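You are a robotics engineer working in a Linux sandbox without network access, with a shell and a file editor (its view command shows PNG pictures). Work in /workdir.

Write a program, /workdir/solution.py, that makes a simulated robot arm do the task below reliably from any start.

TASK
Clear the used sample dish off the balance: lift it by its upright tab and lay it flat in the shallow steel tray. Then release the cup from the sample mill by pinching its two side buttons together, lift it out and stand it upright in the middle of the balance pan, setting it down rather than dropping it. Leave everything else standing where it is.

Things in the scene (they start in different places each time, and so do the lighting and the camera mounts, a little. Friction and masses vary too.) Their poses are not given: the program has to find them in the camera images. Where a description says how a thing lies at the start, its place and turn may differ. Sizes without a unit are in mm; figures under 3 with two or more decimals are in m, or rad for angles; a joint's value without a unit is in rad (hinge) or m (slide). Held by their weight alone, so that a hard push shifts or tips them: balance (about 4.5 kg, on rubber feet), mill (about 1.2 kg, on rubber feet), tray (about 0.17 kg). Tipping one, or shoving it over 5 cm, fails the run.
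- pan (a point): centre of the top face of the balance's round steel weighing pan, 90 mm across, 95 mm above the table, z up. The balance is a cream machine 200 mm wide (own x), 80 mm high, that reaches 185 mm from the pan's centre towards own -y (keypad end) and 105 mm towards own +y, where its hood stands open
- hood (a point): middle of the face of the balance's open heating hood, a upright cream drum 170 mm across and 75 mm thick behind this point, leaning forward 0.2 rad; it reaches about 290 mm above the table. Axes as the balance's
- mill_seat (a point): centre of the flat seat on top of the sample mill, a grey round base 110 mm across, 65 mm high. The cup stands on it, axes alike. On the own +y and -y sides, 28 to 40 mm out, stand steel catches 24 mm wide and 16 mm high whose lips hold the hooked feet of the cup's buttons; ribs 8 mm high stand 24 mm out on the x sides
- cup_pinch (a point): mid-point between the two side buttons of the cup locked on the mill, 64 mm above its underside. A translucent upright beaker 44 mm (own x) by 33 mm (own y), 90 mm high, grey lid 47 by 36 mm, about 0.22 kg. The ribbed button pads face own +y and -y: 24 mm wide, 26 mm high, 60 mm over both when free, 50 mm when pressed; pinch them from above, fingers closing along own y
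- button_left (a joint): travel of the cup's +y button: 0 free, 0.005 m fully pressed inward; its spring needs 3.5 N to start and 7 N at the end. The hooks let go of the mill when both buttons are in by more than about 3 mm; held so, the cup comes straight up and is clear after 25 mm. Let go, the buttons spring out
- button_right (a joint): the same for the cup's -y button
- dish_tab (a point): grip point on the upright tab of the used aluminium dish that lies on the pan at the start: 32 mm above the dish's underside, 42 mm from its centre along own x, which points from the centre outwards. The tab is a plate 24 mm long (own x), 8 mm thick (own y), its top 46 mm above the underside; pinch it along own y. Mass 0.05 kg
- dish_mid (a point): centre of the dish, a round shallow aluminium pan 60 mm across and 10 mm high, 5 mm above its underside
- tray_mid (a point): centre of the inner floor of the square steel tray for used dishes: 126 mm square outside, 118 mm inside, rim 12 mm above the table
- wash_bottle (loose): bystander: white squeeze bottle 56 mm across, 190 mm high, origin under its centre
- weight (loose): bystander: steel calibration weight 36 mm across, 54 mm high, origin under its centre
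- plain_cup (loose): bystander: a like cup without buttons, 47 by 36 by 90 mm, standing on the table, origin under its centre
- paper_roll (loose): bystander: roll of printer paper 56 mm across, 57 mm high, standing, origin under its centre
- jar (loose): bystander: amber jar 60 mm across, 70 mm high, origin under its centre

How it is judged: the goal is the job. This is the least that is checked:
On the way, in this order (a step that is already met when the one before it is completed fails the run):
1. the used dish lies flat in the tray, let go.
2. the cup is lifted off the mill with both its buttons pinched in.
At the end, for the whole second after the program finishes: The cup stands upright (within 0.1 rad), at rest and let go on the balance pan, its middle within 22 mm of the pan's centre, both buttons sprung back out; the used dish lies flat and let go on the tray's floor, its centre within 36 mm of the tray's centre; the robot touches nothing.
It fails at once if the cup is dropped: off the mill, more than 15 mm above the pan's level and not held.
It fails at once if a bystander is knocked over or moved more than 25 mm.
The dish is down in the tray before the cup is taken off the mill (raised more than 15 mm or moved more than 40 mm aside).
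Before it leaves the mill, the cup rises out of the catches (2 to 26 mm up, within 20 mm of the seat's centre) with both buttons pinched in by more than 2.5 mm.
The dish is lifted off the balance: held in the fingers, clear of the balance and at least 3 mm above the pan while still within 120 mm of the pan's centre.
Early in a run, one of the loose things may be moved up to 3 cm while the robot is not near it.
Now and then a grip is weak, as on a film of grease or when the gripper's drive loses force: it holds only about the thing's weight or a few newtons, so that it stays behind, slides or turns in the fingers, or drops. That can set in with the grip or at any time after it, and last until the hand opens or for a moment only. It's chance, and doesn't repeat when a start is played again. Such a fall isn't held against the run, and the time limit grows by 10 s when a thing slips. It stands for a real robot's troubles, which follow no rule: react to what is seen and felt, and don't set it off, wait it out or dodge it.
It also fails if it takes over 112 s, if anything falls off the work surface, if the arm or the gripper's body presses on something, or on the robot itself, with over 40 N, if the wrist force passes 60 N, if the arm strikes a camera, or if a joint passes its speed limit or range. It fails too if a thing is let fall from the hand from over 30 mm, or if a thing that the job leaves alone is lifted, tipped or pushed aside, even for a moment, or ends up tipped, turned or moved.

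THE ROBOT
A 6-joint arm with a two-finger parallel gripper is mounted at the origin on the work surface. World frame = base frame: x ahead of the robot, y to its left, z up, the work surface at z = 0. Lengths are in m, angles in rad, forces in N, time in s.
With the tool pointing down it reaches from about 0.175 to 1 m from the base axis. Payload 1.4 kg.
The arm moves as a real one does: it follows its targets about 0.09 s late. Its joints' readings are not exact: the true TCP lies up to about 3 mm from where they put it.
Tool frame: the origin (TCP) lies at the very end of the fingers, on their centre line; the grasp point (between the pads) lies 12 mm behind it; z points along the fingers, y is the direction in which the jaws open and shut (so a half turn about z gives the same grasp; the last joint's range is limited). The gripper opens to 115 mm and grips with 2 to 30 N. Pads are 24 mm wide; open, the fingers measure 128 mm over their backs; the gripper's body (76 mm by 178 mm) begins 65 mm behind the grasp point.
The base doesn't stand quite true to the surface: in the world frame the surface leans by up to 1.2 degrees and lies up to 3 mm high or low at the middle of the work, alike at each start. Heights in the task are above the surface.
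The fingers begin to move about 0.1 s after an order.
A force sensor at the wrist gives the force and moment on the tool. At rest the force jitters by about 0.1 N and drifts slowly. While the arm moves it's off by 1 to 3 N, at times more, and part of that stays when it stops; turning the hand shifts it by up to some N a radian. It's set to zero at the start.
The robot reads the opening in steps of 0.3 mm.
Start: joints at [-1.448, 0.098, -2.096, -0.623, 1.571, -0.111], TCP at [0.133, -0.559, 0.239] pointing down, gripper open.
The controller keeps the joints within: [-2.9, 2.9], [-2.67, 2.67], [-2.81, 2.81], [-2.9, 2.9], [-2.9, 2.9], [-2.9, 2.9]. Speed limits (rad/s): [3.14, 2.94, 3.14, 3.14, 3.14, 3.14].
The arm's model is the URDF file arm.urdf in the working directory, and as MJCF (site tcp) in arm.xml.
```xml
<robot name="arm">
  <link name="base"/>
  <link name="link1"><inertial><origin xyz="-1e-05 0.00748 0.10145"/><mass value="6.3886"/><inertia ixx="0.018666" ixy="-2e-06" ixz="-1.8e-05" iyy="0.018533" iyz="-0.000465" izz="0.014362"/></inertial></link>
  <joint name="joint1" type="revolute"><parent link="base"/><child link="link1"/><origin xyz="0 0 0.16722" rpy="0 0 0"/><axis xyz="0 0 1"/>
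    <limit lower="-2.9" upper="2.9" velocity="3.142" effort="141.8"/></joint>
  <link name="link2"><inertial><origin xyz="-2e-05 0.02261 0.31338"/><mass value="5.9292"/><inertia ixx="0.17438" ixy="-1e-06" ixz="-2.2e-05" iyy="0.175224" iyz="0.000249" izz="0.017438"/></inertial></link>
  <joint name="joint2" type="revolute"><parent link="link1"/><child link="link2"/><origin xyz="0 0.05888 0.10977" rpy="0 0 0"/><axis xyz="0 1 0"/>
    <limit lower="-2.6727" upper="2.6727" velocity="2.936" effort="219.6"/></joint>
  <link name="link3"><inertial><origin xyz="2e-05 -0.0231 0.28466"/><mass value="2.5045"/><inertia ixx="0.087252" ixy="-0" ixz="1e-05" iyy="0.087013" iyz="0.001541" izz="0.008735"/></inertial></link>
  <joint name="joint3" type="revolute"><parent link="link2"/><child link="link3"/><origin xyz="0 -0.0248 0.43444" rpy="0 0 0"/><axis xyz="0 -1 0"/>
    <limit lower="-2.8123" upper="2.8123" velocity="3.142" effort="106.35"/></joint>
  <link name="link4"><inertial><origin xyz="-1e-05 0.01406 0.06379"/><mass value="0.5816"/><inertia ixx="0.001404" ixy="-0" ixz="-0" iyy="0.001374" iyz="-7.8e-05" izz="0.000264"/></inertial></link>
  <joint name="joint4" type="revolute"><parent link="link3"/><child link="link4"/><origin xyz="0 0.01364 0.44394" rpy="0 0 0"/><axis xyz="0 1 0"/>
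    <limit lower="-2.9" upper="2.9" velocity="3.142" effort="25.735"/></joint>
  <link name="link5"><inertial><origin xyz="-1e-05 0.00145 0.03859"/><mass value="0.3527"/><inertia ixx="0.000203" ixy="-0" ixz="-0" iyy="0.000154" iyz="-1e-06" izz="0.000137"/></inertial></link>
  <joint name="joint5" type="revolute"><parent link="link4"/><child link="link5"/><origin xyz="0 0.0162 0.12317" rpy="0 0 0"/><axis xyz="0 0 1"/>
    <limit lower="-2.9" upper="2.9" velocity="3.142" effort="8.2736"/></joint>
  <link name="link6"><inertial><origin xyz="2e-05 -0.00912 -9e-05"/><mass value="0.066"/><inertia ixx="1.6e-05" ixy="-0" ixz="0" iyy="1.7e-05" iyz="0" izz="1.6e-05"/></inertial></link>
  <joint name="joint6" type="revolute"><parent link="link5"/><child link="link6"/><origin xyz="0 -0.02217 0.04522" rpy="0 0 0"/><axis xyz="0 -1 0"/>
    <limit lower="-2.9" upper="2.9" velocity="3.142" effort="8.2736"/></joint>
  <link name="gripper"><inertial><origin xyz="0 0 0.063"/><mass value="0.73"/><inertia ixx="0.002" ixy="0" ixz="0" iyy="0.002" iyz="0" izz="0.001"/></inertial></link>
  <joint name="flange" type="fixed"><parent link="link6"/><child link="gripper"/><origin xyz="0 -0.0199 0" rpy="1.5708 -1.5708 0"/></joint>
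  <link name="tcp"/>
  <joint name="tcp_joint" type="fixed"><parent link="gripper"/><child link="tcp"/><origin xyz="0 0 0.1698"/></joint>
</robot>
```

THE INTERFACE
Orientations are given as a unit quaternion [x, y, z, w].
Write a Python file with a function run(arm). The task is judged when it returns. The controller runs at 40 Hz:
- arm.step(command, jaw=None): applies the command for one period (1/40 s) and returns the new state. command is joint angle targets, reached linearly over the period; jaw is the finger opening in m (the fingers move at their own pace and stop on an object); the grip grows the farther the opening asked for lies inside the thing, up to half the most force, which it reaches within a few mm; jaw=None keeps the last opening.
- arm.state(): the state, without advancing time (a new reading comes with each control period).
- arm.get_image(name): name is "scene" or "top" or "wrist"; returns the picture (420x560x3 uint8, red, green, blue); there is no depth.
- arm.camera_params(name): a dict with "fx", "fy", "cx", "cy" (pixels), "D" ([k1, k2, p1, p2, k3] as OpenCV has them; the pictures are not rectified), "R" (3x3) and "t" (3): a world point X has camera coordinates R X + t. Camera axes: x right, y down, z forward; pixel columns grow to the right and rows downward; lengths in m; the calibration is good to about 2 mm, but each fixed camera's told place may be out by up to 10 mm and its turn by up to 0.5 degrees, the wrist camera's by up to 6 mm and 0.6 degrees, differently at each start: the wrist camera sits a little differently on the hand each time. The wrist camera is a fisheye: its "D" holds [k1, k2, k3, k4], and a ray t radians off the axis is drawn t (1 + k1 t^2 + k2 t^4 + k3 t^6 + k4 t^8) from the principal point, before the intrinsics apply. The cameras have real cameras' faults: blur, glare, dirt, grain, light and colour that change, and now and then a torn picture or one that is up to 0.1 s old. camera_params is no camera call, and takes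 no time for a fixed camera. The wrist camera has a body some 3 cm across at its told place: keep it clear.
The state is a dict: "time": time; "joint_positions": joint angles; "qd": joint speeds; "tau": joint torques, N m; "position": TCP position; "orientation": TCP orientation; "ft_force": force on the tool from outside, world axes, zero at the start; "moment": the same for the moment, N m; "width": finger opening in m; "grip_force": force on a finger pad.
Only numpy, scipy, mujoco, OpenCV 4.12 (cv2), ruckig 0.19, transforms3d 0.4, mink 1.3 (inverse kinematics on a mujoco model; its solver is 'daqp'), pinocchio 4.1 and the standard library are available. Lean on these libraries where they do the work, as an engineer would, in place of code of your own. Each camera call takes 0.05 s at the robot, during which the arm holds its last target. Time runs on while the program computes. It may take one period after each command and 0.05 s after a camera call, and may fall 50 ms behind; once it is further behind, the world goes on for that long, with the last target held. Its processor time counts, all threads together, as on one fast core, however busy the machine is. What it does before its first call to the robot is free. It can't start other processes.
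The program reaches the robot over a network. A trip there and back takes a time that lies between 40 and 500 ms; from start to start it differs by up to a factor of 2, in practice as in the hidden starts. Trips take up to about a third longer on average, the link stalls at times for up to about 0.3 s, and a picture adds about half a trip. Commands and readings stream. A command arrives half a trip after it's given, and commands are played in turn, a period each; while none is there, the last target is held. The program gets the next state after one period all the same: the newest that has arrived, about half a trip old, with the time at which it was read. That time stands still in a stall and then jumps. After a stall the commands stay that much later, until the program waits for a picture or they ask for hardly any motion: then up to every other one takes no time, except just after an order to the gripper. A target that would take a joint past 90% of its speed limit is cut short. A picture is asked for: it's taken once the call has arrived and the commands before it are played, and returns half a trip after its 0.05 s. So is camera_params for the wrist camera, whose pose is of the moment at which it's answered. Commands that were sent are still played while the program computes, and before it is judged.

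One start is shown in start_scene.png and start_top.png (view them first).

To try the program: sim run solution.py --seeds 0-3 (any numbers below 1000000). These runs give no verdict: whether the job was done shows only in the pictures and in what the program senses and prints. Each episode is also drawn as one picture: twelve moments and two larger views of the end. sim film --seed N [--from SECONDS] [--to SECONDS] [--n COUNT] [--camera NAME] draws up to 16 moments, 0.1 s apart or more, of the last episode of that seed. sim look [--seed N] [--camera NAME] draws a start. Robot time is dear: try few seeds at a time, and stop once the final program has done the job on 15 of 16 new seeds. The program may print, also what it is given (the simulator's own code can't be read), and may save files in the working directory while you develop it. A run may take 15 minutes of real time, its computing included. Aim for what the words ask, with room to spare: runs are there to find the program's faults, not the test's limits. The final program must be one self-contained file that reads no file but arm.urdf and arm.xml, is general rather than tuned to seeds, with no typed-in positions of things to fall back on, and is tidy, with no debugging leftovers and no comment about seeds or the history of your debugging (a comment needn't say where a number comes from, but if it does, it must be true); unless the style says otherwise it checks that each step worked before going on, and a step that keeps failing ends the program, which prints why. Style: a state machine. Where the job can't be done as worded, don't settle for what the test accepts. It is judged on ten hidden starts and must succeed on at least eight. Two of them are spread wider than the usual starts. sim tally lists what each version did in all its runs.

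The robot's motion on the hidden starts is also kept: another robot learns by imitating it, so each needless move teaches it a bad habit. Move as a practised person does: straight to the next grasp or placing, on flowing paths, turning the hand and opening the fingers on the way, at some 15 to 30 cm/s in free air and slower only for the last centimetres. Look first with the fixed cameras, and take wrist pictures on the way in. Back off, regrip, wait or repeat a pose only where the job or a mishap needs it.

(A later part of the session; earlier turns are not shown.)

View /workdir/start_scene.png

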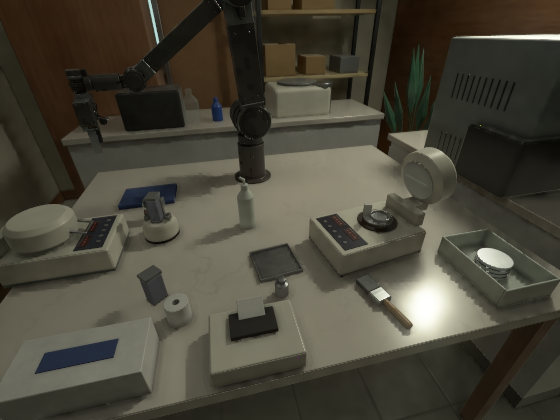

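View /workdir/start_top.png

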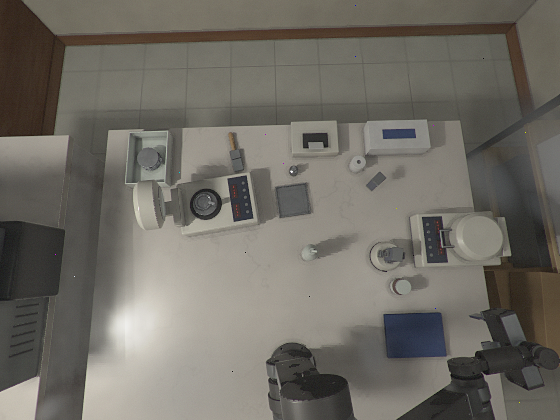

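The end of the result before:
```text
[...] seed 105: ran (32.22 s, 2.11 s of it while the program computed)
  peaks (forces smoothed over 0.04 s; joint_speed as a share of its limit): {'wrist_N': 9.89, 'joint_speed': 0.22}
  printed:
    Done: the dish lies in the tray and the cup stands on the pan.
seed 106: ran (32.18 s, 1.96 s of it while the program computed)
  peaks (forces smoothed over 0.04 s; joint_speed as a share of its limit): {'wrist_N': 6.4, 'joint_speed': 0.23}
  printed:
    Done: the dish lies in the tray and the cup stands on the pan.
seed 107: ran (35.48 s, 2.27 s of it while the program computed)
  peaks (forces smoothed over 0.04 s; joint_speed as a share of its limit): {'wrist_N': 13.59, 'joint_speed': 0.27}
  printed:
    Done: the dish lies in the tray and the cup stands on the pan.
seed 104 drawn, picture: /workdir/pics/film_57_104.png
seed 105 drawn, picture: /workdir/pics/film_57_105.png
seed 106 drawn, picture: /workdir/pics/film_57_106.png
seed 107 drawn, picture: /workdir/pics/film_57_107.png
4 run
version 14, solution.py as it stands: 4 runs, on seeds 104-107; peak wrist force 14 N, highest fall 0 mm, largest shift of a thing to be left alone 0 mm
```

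```bash
cd /workdir; cat > dev/ends.py <<'E'
import sys,glob,cv2,numpy as np
ims=[]
for s in sys.argv[1:]:
    f=sorted(glob.glob(f'/workdir/pics/film_*_{s}.png'),key=lambda p:int(p.split('_')[1]))[-1]
    im=cv2.imread(f)[675:].copy();cv2.putText(im,s,(500,30),0,1,(0,0,255),2);ims.append(im)
while len(ims)%2: ims.append(ims[0]*0)
cv2.imwrite('/workdir/dev/a.png',cv2.resize(np.vstack([np.hstack(ims[i:i+2]) for i in range(0,len(ims),2)]),None,fx=.83,fy=.83,interpolation=cv2.INTER_AREA))
E
sim run solution.py --seeds 108-111 | tee -a dev/final.log | grep -v " s  [a-z_]*$"; sim tally | tail -1; python dev/ends.py 104 105 106 107 108 109 110 111
```

View /workdir/dev/a.png

```text
seed 108: ran (33.14 s, 1.69 s of it while the program computed)
  peaks (forces smoothed over 0.04 s; joint_speed as a share of its limit): {'wrist_N': 11.67, 'joint_speed': 0.4}
  printed:
    Done: the dish lies in the tray and the cup stands on the pan.
seed 109: ran (33.63 s, 1.71 s of it while the program computed)
  peaks (forces smoothed over 0.04 s; joint_speed as a share of its limit): {'wrist_N': 7.87, 'joint_speed': 0.26}
  printed:
    Done: the dish lies in the tray and the cup stands on the pan.
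seed 110: ran (35.12 s, 1.49 s of it while the program computed)
  peaks (forces smoothed over 0.04 s; joint_speed as a share of its limit): {'wrist_N': 10.5, 'joint_speed': 0.22}
  printed:
    Done: the dish lies in the tray and the cup stands on the pan.
seed 111: ran (33.46 s, 2.08 s of it while the program computed)
  peaks (forces smoothed over 0.04 s; joint_speed as a share of its limit): {'wrist_N': 8.11, 'joint_speed': 0.55}
  printed:
    Done: the dish lies in the tray and the cup stands on the pan.
seed 108 drawn, picture: /workdir/pics/film_61_108.png
seed 109 drawn, picture: /workdir/pics/film_61_109.png
seed 110 drawn, picture: /workdir/pics/film_61_110.png
seed 111 drawn, picture: /workdir/pics/film_61_111.png
4 run
version 14, solution.py as it stands: 8 runs, on seeds 104-111; peak wrist force 14 N, highest fall 0 mm, largest shift of a thing to be left alone 0 mm
```

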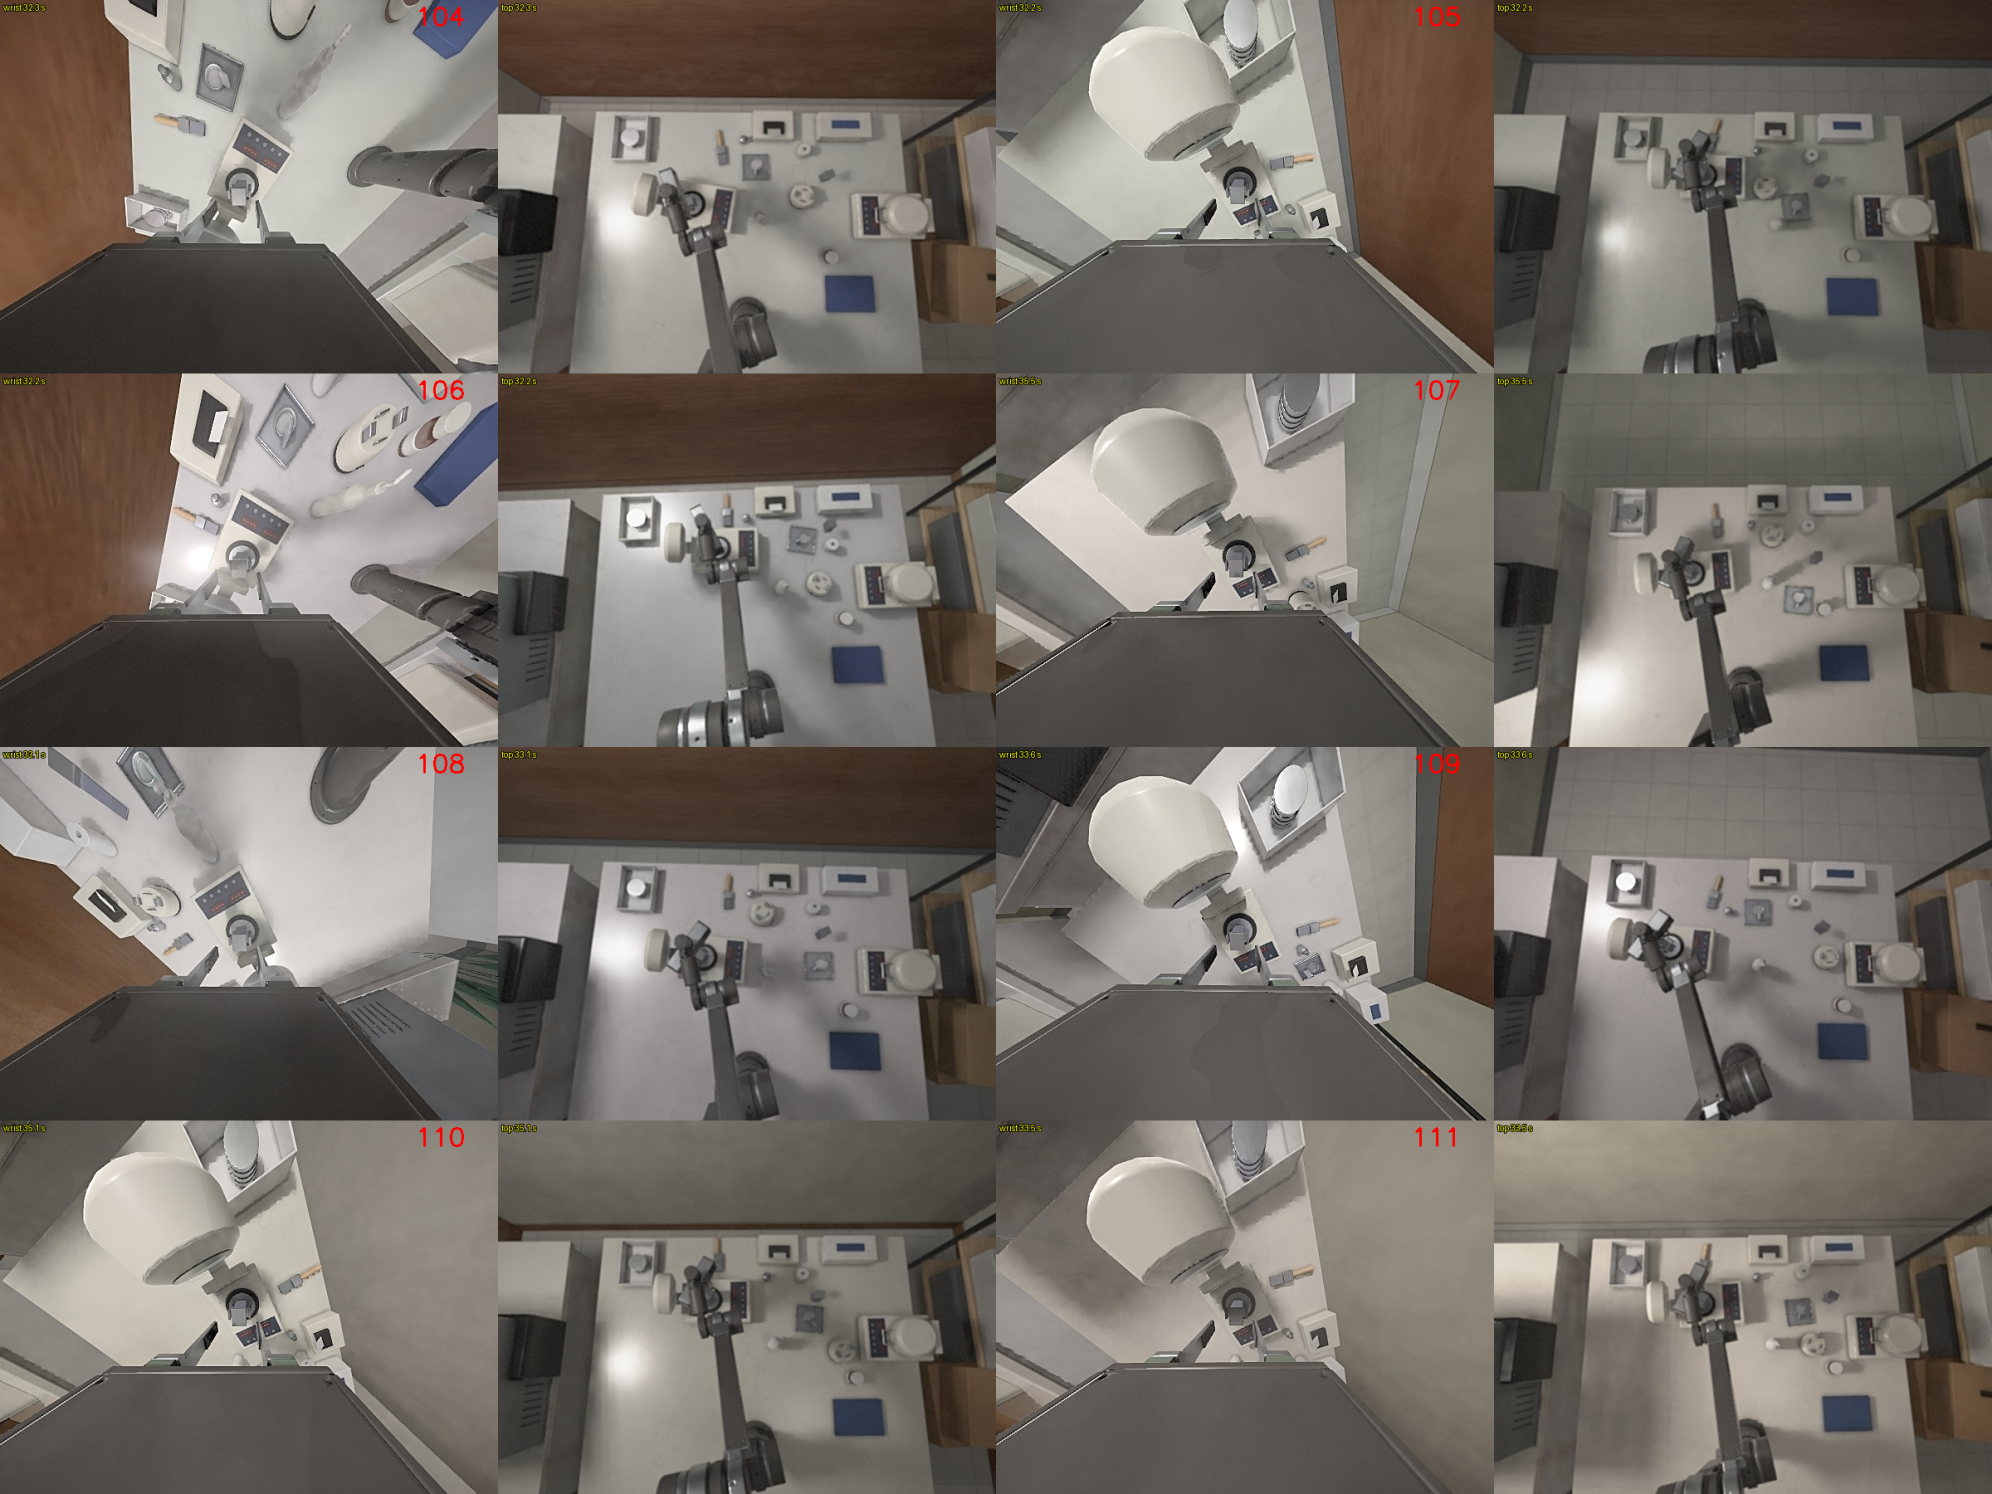

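```bash
cd /workdir; sim run solution.py --seeds 112-115 | tee -a dev/final.log | grep -v " s  [a-z_]*$"; sim tally | tail -1
```

```text
seed 112: ran (34.24 s, 2.52 s of it while the program computed)
  peaks (forces smoothed over 0.04 s; joint_speed as a share of its limit): {'wrist_N': 10.83, 'joint_speed': 0.31}
  printed:
    Done: the dish lies in the tray and the cup stands on the pan.
seed 113: ran (32.08 s, 2.6 s of it while the program computed)
  peaks (forces smoothed over 0.04 s; joint_speed as a share of its limit): {'wrist_N': 9.77, 'joint_speed': 0.53}
  printed:
    Done: the dish lies in the tray and the cup stands on the pan.
seed 114: ran (31.69 s, 1.9 s of it while the program computed)
  peaks (forces smoothed over 0.04 s; joint_speed as a share of its limit): {'wrist_N': 8.81, 'joint_speed': 0.41}
  printed:
    Done: the dish lies in the tray and the cup stands on the pan.
seed 115: ran (31.32 s, 1.82 s of it while the program computed)
  peaks (forces smoothed over 0.04 s; joint_speed as a share of its limit): {'wrist_N': 12.39, 'joint_speed': 0.33}
  printed:
    Done: the dish lies in the tray and the cup stands on the pan.
seed 112 drawn, picture: /workdir/pics/film_65_112.png
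seed 113 drawn, picture: /workdir/pics/film_65_113.png
seed 114 drawn, picture: /workdir/pics/film_65_114.png
seed 115 drawn, picture: /workdir/pics/film_65_115.png
4 run
version 14, solution.py as it stands: 12 runs, on seeds 104-115; peak wrist force 14 N, highest fall 0 mm, largest shift of a thing to be left alone 0 mm
```

```bash
cd /workdir; sim run solution.py --seeds 116-119 | tee -a dev/final.log | grep -v " s  [a-z_]*$"; sim tally | tail -1; python dev/ends.py 112 113 114 115 116 117 118 119
```

View /workdir/dev/a.png

```text
seed 116: ran (32.44 s, 2.05 s of it while the program computed)
  peaks (forces smoothed over 0.04 s; joint_speed as a share of its limit): {'wrist_N': 8.5, 'joint_speed': 0.38}
  printed:
    Done: the dish lies in the tray and the cup stands on the pan.
seed 117: ran (33.42 s, 1.79 s of it while the program computed)
  peaks (forces smoothed over 0.04 s; joint_speed as a share of its limit): {'wrist_N': 9.78, 'joint_speed': 0.48}
  printed:
    Done: the dish lies in the tray and the cup stands on the pan.
seed 118: ran (35.13 s, 2.08 s of it while the program computed)
  peaks (forces smoothed over 0.04 s; joint_speed as a share of its limit): {'wrist_N': 8.95, 'joint_speed': 0.26}
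  printed:
    Done: the dish lies in the tray and the cup stands on the pan.
seed 119: ran (32.1 s, 1.62 s of it while the program computed)
  peaks (forces smoothed over 0.04 s; joint_speed as a share of its limit): {'wrist_N': 9.61, 'joint_speed': 0.22}
  printed:
    Done: the dish lies in the tray and the cup stands on the pan.
seed 116 drawn, picture: /workdir/pics/film_69_116.png
seed 117 drawn, picture: /workdir/pics/film_69_117.png
seed 118 drawn, picture: /workdir/pics/film_69_118.png
seed 119 drawn, picture: /workdir/pics/film_69_119.png
4 run
version 14, solution.py as it stands: 16 runs, on seeds 104-119; peak wrist force 14 N, highest fall 0 mm, largest shift of a thing to be left alone 0 mm
```

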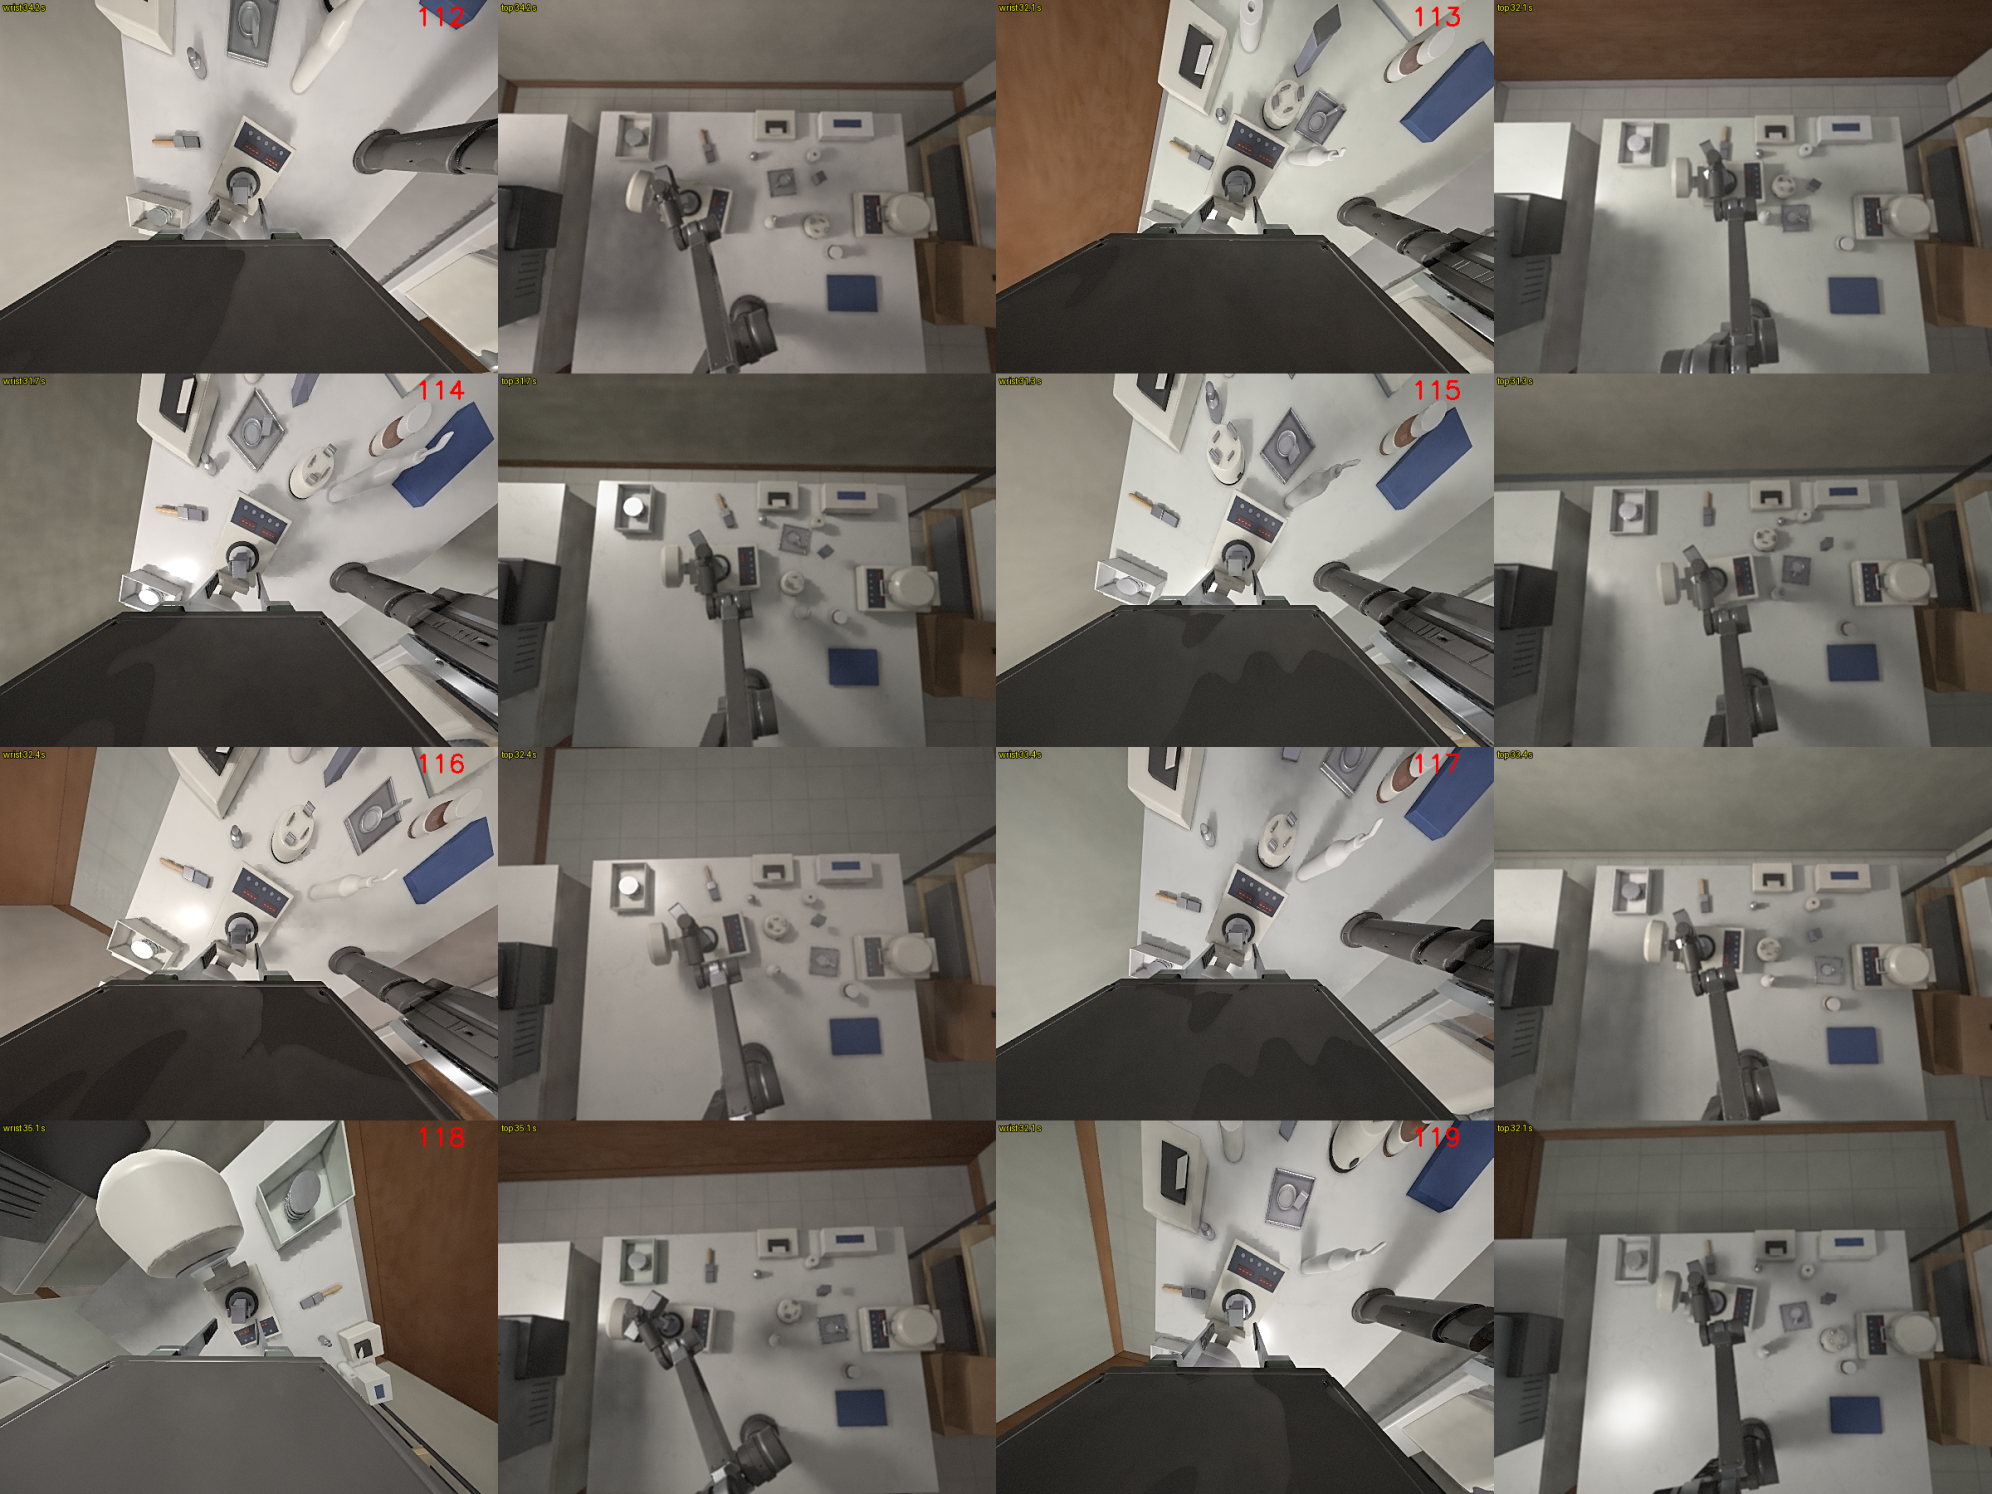

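```bash
cd /workdir; sim tally | tail -12; ls pics/film_*_11.png; grep -n "open(\|from_xml\|^import\|^from" solution.py; wc -l solution.py; cp $(ls -v pics/film_*_11.png | tail -1) dev/a.png
```

View /workdir/dev/a.png

```text
version 3, dev/ex.py: 1 runs, on seeds 3; peak wrist force 1 N, highest fall 0 mm, largest shift of a thing to be left alone 0 mm
version 4, dev/run.py: 10 runs, on seeds 0-1,3,5-6,13-14,22-23; peak wrist force 16 N, highest fall 15 mm, largest shift of a thing to be left alone 17 mm
version 5, dev/fault.py: 1 runs, on seeds 4; peak wrist force 8 N, highest fall 0 mm, largest shift of a thing to be left alone 0 mm
version 6, dev/fault.py: 1 runs, on seeds 7; peak wrist force 8 N, highest fall 59 mm, largest shift of a thing to be left alone 0 mm
version 7, dev/fault.py: 1 runs, on seeds 8; peak wrist force 10 N, highest fall 0 mm, largest shift of a thing to be left alone 0 mm
version 8, dev/fault.py: 2 runs, on seeds 9,11; peak wrist force 24 N, highest fall 134 mm, largest shift of a thing to be left alone 242 mm
version 9, dev/fault.py: 2 runs, on seeds 11-12; peak wrist force 12 N, highest fall 0 mm, largest shift of a thing to be left alone 0 mm
version 10, dev/fault.py: 1 runs, on seeds 15; peak wrist force 13 N, highest fall 0 mm, largest shift of a thing to be left alone 0 mm
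version 11, dev/fault.py: 3 runs, on seeds 11-12; peak wrist force 10 N, highest fall 86 mm, largest shift of a thing to be left alone 243 mm
version 12, dev/fault.py: 1 runs, on seeds 16; peak wrist force 11 N, highest fall 0 mm, largest shift of a thing to be left alone 0 mm
version 13, solution.py: 4 runs, on seeds 100-103; peak wrist force 10 N, highest fall 0 mm, largest shift of a thing to be left alone 0 mm
version 14, solution.py as it stands: 16 runs, on seeds 104-119; peak wrist force 14 N, highest fall 0 mm, largest shift of a thing to be left alone 0 mm
pics/film_42_11.png
pics/film_44_11.png
pics/film_47_11.png
6:from collections import Counter
7:from dataclasses import dataclass
8:from functools import cache, cached_property, partial
10:import cv2
11:import mink
12:import mujoco
13:import numpy as np
14:import ruckig
15:from scipy.spatial.transform import Rotation
727:        model = mujoco.MjModel.from_xml_path("arm.xml")
1378 solution.py
```

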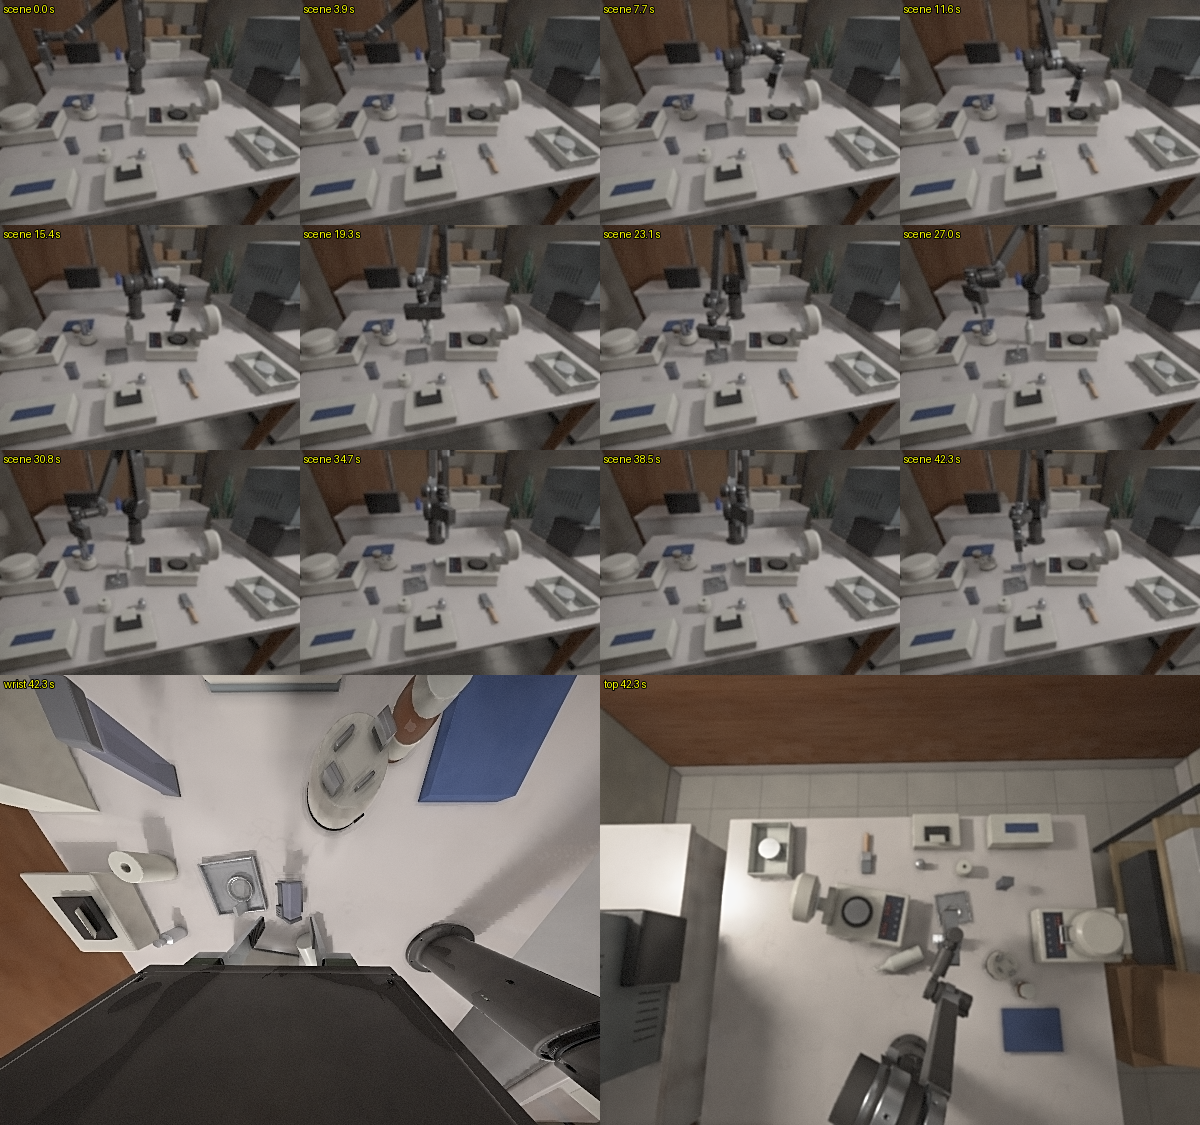

